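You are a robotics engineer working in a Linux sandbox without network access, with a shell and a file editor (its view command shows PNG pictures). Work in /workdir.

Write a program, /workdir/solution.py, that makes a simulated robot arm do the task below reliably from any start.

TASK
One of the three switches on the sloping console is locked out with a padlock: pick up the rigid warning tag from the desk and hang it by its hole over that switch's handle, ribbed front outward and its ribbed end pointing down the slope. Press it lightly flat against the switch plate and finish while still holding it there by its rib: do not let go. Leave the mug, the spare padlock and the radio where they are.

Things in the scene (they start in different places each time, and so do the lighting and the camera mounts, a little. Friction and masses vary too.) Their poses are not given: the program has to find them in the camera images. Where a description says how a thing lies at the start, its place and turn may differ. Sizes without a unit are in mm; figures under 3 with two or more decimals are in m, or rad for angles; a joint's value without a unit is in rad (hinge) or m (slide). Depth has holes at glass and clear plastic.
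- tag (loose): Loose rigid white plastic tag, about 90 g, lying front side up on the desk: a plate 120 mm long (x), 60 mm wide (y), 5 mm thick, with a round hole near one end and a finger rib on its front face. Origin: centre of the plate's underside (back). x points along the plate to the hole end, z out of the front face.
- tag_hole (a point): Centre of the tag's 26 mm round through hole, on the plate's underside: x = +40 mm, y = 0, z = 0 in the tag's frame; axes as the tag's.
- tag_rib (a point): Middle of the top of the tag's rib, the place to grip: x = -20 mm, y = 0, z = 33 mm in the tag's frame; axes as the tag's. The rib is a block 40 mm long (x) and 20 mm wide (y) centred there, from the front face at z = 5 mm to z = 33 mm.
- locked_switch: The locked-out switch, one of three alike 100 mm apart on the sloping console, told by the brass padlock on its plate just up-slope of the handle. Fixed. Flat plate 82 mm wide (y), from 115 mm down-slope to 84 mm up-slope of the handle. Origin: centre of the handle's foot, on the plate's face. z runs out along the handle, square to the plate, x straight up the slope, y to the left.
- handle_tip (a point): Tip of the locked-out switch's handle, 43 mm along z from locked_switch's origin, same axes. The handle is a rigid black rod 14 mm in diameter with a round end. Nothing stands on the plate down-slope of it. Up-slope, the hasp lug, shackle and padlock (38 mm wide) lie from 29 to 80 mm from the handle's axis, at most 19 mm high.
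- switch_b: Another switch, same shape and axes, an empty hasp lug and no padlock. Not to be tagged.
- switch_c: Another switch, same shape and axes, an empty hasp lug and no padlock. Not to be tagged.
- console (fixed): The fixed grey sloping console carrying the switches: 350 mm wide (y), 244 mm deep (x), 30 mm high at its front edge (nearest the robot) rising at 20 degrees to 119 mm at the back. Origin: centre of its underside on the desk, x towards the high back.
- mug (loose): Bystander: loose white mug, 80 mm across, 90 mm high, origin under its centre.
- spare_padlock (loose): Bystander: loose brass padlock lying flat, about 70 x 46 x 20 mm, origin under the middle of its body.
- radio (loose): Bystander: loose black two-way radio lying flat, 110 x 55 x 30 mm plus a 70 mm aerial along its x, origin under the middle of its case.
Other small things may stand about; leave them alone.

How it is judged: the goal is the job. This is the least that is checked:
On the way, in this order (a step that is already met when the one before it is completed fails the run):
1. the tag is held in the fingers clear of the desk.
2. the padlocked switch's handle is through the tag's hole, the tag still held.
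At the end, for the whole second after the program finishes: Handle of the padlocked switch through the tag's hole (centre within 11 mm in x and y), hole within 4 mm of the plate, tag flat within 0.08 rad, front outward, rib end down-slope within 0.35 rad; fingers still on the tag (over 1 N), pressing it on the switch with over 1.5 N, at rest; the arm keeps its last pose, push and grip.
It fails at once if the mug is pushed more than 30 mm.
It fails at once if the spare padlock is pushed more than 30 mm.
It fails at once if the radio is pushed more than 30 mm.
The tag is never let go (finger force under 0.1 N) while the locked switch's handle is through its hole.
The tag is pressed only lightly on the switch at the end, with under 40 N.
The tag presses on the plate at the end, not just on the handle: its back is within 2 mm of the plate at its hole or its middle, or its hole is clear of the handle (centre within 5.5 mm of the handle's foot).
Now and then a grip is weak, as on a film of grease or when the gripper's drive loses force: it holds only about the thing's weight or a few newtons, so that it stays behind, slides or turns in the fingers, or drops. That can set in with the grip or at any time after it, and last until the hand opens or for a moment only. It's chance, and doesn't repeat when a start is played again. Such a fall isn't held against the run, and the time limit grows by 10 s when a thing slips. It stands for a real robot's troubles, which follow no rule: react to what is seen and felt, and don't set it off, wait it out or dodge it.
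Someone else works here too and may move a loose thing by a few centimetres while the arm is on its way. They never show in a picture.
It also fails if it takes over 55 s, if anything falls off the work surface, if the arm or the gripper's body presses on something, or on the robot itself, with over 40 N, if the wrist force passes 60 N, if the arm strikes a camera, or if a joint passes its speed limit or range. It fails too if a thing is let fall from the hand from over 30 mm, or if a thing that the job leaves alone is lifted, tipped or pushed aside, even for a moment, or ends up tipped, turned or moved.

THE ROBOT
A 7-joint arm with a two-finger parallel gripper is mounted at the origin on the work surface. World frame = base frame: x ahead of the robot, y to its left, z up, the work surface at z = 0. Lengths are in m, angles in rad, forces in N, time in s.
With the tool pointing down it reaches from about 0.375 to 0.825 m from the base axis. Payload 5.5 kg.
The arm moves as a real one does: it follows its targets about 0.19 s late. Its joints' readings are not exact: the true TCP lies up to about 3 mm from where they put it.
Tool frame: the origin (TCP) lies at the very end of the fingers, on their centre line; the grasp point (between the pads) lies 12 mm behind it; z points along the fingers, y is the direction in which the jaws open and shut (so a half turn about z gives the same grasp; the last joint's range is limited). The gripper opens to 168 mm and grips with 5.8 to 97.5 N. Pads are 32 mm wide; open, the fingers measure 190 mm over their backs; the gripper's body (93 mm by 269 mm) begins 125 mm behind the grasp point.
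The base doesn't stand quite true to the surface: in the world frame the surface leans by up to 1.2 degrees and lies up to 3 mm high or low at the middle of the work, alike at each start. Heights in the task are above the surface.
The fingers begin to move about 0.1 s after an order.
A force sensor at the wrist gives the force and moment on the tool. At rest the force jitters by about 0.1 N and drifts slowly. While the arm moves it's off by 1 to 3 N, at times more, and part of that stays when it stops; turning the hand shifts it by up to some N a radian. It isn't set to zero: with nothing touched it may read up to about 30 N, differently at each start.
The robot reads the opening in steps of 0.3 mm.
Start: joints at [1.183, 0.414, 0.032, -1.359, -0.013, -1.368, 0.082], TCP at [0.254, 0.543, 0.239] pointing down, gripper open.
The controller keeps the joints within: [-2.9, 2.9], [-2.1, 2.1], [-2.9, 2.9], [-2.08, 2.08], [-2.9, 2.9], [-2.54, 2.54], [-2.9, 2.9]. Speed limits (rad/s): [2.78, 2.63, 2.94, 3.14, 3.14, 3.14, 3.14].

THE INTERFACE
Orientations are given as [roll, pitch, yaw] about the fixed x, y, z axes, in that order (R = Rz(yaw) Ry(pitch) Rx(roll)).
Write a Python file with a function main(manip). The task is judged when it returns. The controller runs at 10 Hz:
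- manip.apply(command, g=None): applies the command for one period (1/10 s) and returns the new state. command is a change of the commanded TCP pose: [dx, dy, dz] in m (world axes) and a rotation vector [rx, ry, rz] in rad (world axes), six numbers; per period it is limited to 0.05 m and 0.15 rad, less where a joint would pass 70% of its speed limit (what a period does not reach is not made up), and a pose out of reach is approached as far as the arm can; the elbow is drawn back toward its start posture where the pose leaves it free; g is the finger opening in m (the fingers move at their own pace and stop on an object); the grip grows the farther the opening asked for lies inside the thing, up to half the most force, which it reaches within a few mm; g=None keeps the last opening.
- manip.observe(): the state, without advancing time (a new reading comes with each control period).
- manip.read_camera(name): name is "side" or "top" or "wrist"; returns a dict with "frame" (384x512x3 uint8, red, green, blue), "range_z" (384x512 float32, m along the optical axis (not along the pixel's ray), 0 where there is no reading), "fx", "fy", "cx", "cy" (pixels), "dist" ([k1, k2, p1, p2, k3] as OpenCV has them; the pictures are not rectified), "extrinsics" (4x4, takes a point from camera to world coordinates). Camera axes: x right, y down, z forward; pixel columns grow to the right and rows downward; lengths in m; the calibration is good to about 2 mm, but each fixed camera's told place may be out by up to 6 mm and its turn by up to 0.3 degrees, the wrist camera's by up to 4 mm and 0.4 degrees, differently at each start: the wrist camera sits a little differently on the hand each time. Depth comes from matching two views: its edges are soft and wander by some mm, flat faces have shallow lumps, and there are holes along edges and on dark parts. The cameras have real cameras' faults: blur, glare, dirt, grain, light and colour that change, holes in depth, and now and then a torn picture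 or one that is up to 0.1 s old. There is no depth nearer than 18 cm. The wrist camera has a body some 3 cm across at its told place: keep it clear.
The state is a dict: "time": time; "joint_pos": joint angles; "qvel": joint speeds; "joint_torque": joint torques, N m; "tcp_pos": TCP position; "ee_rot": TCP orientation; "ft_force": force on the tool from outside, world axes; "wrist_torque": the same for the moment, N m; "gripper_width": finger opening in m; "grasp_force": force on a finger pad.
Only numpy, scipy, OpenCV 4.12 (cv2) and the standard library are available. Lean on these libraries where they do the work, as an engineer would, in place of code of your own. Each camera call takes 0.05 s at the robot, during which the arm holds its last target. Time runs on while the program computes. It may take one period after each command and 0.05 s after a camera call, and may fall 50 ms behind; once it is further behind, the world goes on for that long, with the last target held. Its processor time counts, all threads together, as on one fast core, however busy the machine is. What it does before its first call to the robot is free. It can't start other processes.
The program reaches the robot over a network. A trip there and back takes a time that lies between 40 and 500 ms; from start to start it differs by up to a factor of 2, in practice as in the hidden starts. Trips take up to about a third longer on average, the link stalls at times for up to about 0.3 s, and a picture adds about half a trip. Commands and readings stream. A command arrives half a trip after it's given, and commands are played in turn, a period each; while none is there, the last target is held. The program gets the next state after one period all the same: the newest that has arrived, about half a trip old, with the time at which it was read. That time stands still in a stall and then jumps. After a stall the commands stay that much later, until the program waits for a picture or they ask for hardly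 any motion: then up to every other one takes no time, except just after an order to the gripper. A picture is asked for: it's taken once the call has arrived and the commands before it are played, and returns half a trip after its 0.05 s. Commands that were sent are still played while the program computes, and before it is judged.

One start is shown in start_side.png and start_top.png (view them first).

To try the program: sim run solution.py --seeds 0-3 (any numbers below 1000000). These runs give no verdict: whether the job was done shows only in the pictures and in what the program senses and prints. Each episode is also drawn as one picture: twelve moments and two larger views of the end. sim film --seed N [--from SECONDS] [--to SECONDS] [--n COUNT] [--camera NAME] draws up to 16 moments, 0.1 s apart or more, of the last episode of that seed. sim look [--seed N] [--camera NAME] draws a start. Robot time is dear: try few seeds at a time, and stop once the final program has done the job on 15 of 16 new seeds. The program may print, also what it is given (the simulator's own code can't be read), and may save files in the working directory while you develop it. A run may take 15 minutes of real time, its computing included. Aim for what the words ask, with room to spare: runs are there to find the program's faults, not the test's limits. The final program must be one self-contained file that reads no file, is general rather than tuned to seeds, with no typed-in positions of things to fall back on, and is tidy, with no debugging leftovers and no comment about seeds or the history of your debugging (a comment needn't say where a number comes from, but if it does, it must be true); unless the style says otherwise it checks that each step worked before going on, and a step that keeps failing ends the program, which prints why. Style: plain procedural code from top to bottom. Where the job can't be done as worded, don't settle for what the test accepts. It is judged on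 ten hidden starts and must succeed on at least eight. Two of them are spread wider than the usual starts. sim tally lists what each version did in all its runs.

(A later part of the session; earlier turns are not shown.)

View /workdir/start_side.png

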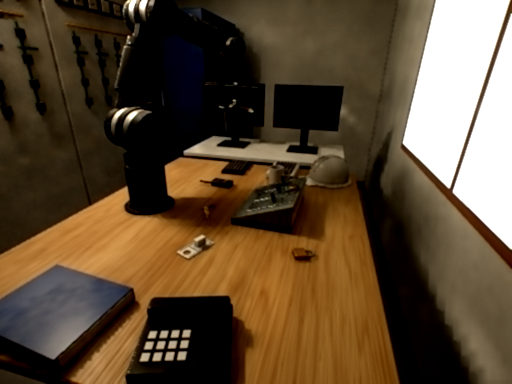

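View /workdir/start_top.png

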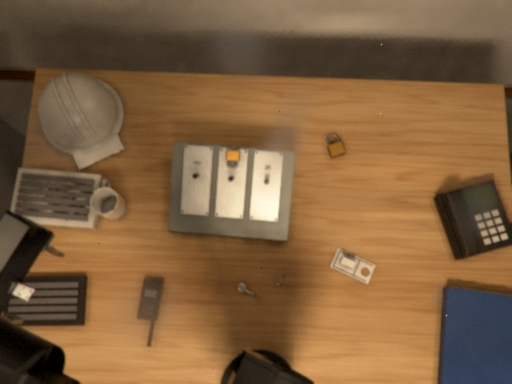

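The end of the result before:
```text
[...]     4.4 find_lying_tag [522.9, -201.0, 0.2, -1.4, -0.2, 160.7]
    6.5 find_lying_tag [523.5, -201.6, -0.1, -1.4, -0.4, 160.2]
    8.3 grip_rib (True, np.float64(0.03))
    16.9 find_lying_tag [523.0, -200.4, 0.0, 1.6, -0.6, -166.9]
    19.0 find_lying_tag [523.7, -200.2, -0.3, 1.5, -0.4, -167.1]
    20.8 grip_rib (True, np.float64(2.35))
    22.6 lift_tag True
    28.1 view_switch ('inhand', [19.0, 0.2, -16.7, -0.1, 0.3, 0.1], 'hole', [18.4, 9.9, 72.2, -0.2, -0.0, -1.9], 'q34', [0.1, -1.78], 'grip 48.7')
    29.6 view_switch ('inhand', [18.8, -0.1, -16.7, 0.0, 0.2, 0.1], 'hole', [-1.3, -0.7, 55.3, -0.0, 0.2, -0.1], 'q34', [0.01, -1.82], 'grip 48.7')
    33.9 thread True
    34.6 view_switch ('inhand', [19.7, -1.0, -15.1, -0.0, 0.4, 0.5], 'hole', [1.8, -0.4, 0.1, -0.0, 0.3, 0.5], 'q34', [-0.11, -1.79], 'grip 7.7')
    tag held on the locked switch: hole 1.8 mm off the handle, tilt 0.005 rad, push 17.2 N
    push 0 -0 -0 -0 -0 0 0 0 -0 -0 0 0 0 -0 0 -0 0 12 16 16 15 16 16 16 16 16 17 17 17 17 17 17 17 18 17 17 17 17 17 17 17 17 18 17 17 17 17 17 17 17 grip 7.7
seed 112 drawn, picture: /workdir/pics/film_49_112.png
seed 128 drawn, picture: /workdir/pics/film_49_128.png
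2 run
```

```bash
cd /workdir; sim run solution.py --seeds 500-515
```

```text
seed 500: ran (24.65 s, 1.02 s of it while the program computed)
  peaks (forces smoothed over 0.04 s; joint_speed as a share of its limit): {'wrist_N': 17.87, 'joint_speed': 0.48}; upsets: ['tag was moved 22 mm at 4.5 s']
  printed:
    tag held on the locked switch: hole 1.5 mm off the handle, tilt 0.003 rad, push 18.6 N
seed 501: ran (24.03 s, 0.91 s of it while the program computed)
  peaks (forces smoothed over 0.04 s; joint_speed as a share of its limit): {'wrist_N': 15.85, 'joint_speed': 0.33}
  printed:
    tag held on the locked switch: hole 1.9 mm off the handle, tilt 0.001 rad, push 15.8 N
seed 502: ran (25.47 s, 0.95 s of it while the program computed)
  peaks (forces smoothed over 0.04 s; joint_speed as a share of its limit): {'wrist_N': 20.61, 'joint_speed': 0.22}; upsets: ['tag was moved 20 mm at 3.9 s']
  printed:
    tag held on the locked switch: hole 1.4 mm off the handle, tilt 0.003 rad, push 21.0 N
seed 503: ran (23.5 s, 0.97 s of it while the program computed)
  peaks (forces smoothed over 0.04 s; joint_speed as a share of its limit): {'wrist_N': 17.61, 'joint_speed': 0.46}
  printed:
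    tag held on the locked switch: hole 1.6 mm off the handle, tilt 0.005 rad, push 17.6 N
seed 504: ran (40.03 s, 1.22 s of it while the program computed)
  peaks (forces smoothed over 0.04 s; joint_speed as a share of its limit): {'wrist_N': 24.71, 'joint_speed': 0.38}
  printed:
    tag held on the locked switch: hole 2.1 mm off the handle, tilt 0.003 rad, push 18.5 N
seed 505: ran (26.3 s, 1.06 s of it while the program computed)
  peaks (forces smoothed over 0.04 s; joint_speed as a share of its limit): {'wrist_N': 19.37, 'joint_speed': 0.3}
  printed:
    tag held on the locked switch: hole 1.8 mm off the handle, tilt 0.001 rad, push 19.4 N
seed 506: ran (47.41 s, 1.23 s of it while the program computed)
  peaks (forces smoothed over 0.04 s; joint_speed as a share of its limit): {'wrist_N': 18.3, 'joint_speed': 0.24}; upsets: ['tag was moved 34 mm at 4.2 s']
  printed:
    the tag slipped; gripping it anew
    the tag slipped; gripping it anew
    tag held on the locked switch: hole 2.1 mm off the handle, tilt 0.003 rad, push 17.4 N
seed 507: ran (25.42 s, 0.96 s of it while the program computed)
  peaks (forces smoothed over 0.04 s; joint_speed as a share of its limit): {'wrist_N': 18.49, 'joint_speed': 0.21}
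  printed:
    tag held on the locked switch: hole 1.2 mm off the handle, tilt 0.005 rad, push 18.5 N
seed 508: ran (25.0 s, 0.88 s of it while the program computed)
  peaks (forces smoothed over 0.04 s; joint_speed as a share of its limit): {'wrist_N': 14.94, 'joint_speed': 0.23}; upsets: ['tag was moved 34 mm at 4.4 s']
  printed:
    tag held on the locked switch: hole 1.7 mm off the handle, tilt 0.002 rad, push 15.7 N
seed 509: ran (24.03 s, 0.92 s of it while the program computed)
  peaks (forces smoothed over 0.04 s; joint_speed as a share of its limit): {'wrist_N': 15.83, 'joint_speed': 0.22}
  printed:
    tag held on the locked switch: hole 2.0 mm off the handle, tilt 0.006 rad, push 16.0 N
seed 510: ran (23.66 s, 1.02 s of it while the program computed)
  peaks (forces smoothed over 0.04 s; joint_speed as a share of its limit): {'wrist_N': 19.61, 'joint_speed': 0.24}
  printed:
    tag held on the locked switch: hole 1.8 mm off the handle, tilt 0.004 rad, push 20.8 N
seed 511: ran (25.57 s, 0.95 s of it while the program computed)
  peaks (forces smoothed over 0.04 s; joint_speed as a share of its limit): {'wrist_N': 17.09, 'joint_speed': 0.33}
  printed:
    tag held on the locked switch: hole 1.4 mm off the handle, tilt 0.007 rad, push 17.4 N
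seed 512: ran (24.3 s, 1.01 s of it while the program computed)
  peaks (forces smoothed over 0.04 s; joint_speed as a share of its limit): {'wrist_N': 18.32, 'joint_speed': 0.2}
  printed:
    tag held on the locked switch: hole 1.6 mm off the handle, tilt 0.001 rad, push 19.3 N
seed 513: ran (22.88 s, 0.97 s of it while the program computed)
  peaks (forces smoothed over 0.04 s; joint_speed as a share of its limit): {'wrist_N': 17.75, 'joint_speed': 0.45}; upsets: ['tag was moved 31 mm at 3.9 s']
  printed:
    tag held on the locked switch: hole 2.5 mm off the handle, tilt 0.002 rad, push 17.9 N
seed 514: ran (38.63 s, 1.11 s of it while the program computed)
  peaks (forces smoothed over 0.04 s; joint_speed as a share of its limit): {'wrist_N': 20.51, 'joint_speed': 0.46}
  printed:
    tag held on the locked switch: hole 1.5 mm off the handle, tilt 0.004 rad, push 18.7 N
seed 515: ran (38.03 s, 1.07 s of it while the program computed)
  peaks (forces smoothed over 0.04 s; joint_speed as a share of its limit): {'wrist_N': 22.26, 'joint_speed': 0.38}
  printed:
    tag held on the locked switch: hole 1.5 mm off the handle, tilt 0.003 rad, push 16.9 N
seed 500 drawn, picture: /workdir/pics/film_65_500.png
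seed 501 drawn, picture: /workdir/pics/film_65_501.png
seed 502 drawn, picture: /workdir/pics/film_65_502.png
seed 503 drawn, picture: /workdir/pics/film_65_503.png
seed 504 drawn, picture: /workdir/pics/film_65_504.png
seed 505 drawn, picture: /workdir/pics/film_65_505.png
seed 506 drawn, picture: /workdir/pics/film_65_506.png
seed 507 drawn, picture: /workdir/pics/film_65_507.png
seed 508 drawn, picture: /workdir/pics/film_65_508.png
seed 509 drawn, picture: /workdir/pics/film_65_509.png
seed 510 drawn, picture: /workdir/pics/film_65_510.png
seed 511 drawn, picture: /workdir/pics/film_65_511.png
seed 512 drawn, picture: /workdir/pics/film_65_512.png
seed 513 drawn, picture: /workdir/pics/film_65_513.png
seed 514 drawn, picture: /workdir/pics/film_65_514.png
seed 515 drawn, picture: /workdir/pics/film_65_515.png
16 run
```

```bash
cd /workdir; python3 -c "
import cv2,numpy as np
I=[cv2.imread(f'pics/film_65_{s}.png') for s in range(500,516)]
e=[cv2.resize(np.hstack([i[675:1000,130:430],i[700:1100,600:1200][::1][:325]]),(675,244),interpolation=cv2.INTER_AREA) for i in I]+[np.zeros((244,675,3),'u1')]*2
cv2.imwrite('m.png',np.vstack([np.hstack(e[k:k+3]) for k in range(0,18,3)]))
cv2.imwrite('m2.png',np.vstack([np.hstack([I[4][:675],I[6][:675]]),np.hstack([I[14][:675],I[15][:675]])]))
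"; sim tally | tail -30
```

View /workdir/m.png

View /workdir/m2.png

```text
versions 1-6: 19 runs
version 7, dev.py: 4 runs, on seeds 4,7-9; peak wrist force 17 N, highest fall 0 mm, largest shift of a thing to be left alone 0 mm
version 8, d1.py: 1 runs, on seeds 5; peak wrist force 16 N, highest fall 119 mm, largest shift of a thing to be left alone 0 mm
version 9, d2.py: 1 runs, on seeds 4; peak wrist force 13 N, highest fall 0 mm, largest shift of a thing to be left alone 0 mm
version 10, d3.py: 1 runs, on seeds 5; peak wrist force 16 N, highest fall 0 mm, largest shift of a thing to be left alone 0 mm
version 11, probe3.py: 4 runs, on seeds 115-116,118,123; peak wrist force 0 N, highest fall 0 mm, largest shift of a thing to be left alone 0 mm
version 12, dev.py: 4 runs, on seeds 107,115-116,118; peak wrist force 19 N, highest fall 0 mm, largest shift of a thing to be left alone 0 mm
version 13, d1.py: 2 runs, on seeds 5,9; peak wrist force 15 N, highest fall 37 mm, largest shift of a thing to be left alone 0 mm
version 14, d1.py: 2 runs, on seeds 5,9; peak wrist force 16 N, highest fall 19 mm, largest shift of a thing to be left alone 0 mm
version 15, d2.py: 1 runs, on seeds 2; peak wrist force 19 N, highest fall 13 mm, largest shift of a thing to be left alone 0 mm
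version 16, dev.py: 8 runs, on seeds 200-207; peak wrist force 20 N, highest fall 0 mm, largest shift of a thing to be left alone 0 mm
version 17, dev.py: 2 runs, on seeds 112,128; peak wrist force 19 N, highest fall 0 mm, largest shift of a thing to be left alone 0 mm
version 18, solution.py as it stands: 16 runs, on seeds 500-515; peak wrist force 25 N, highest fall 0 mm, largest shift of a thing to be left alone 0 mm
```

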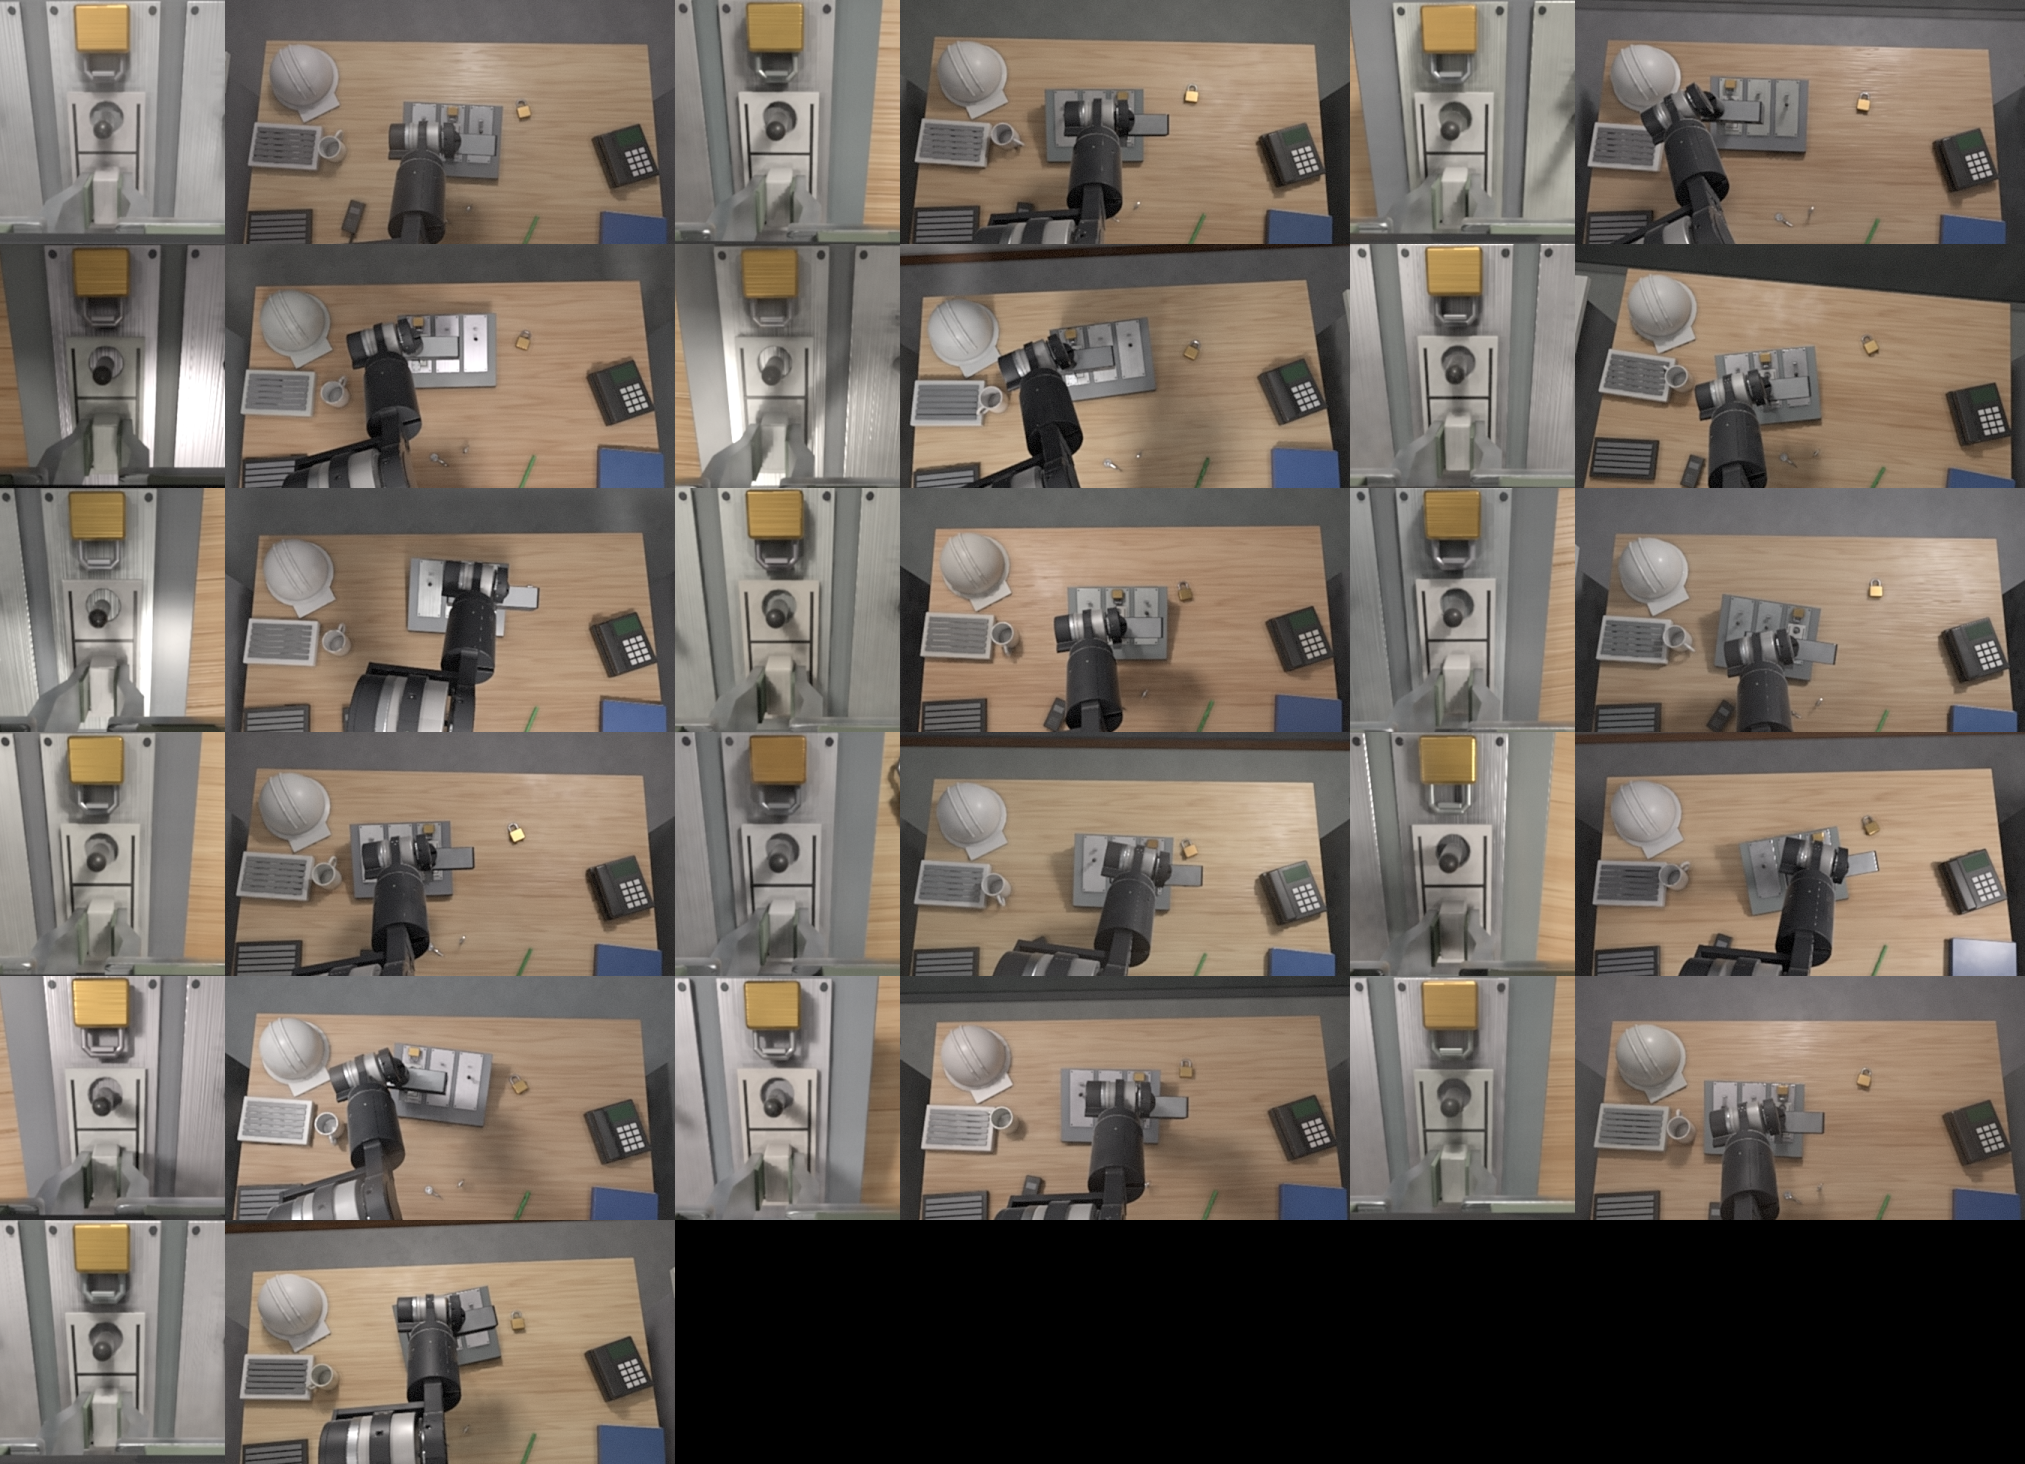

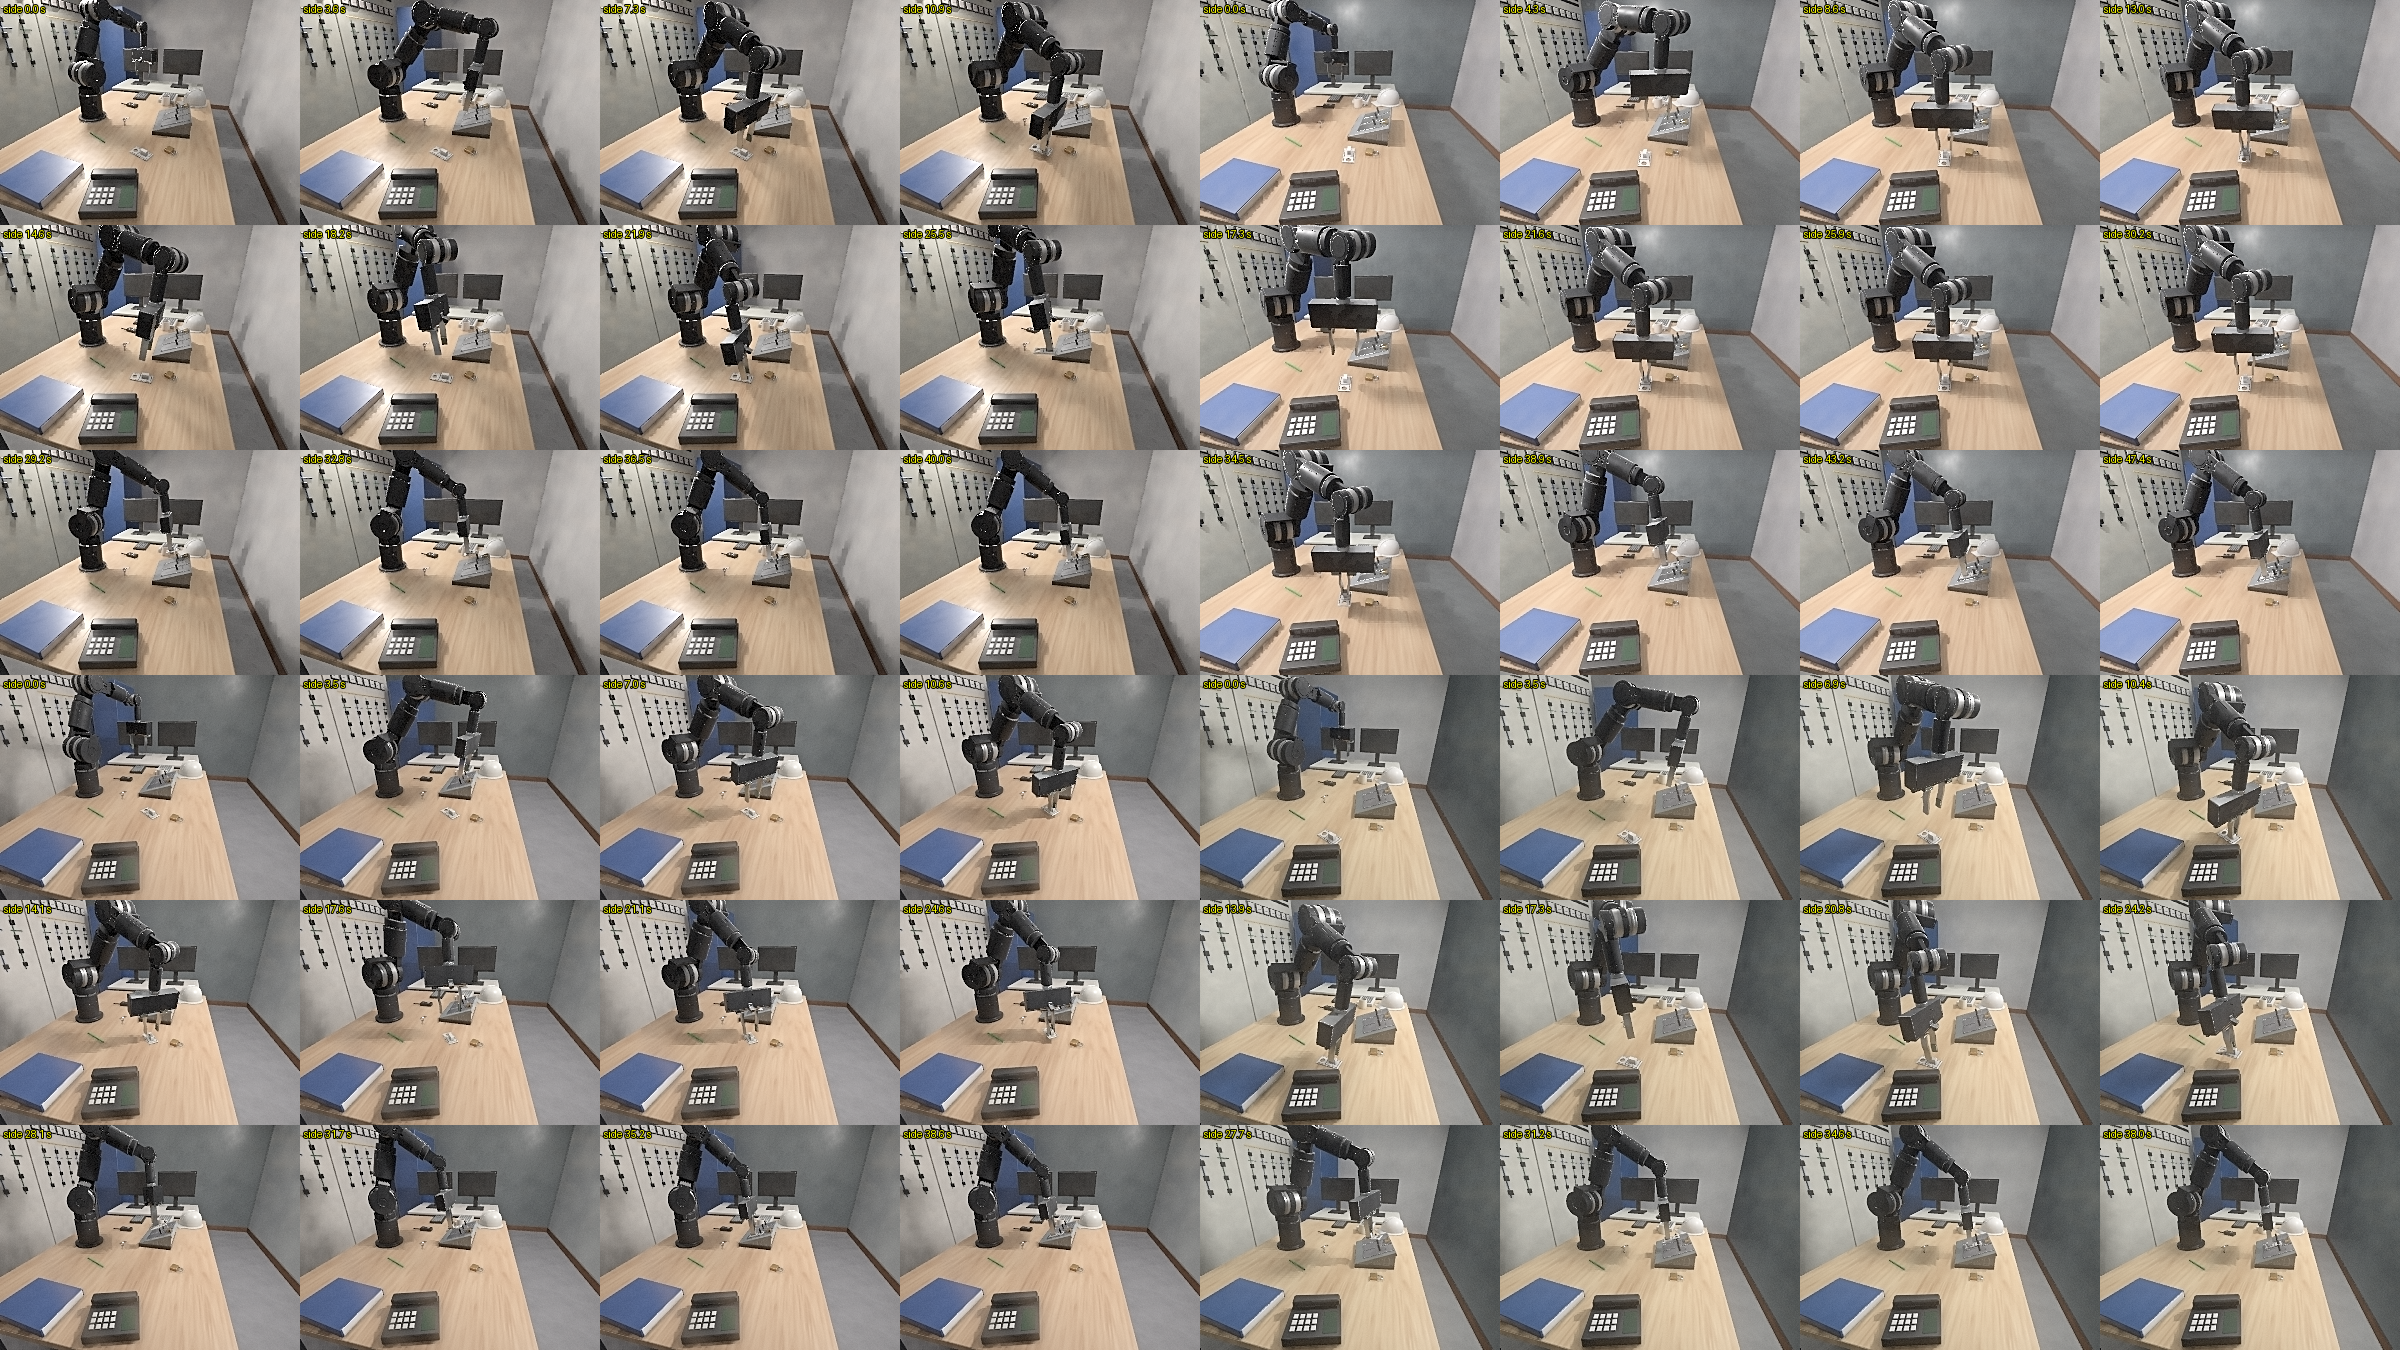

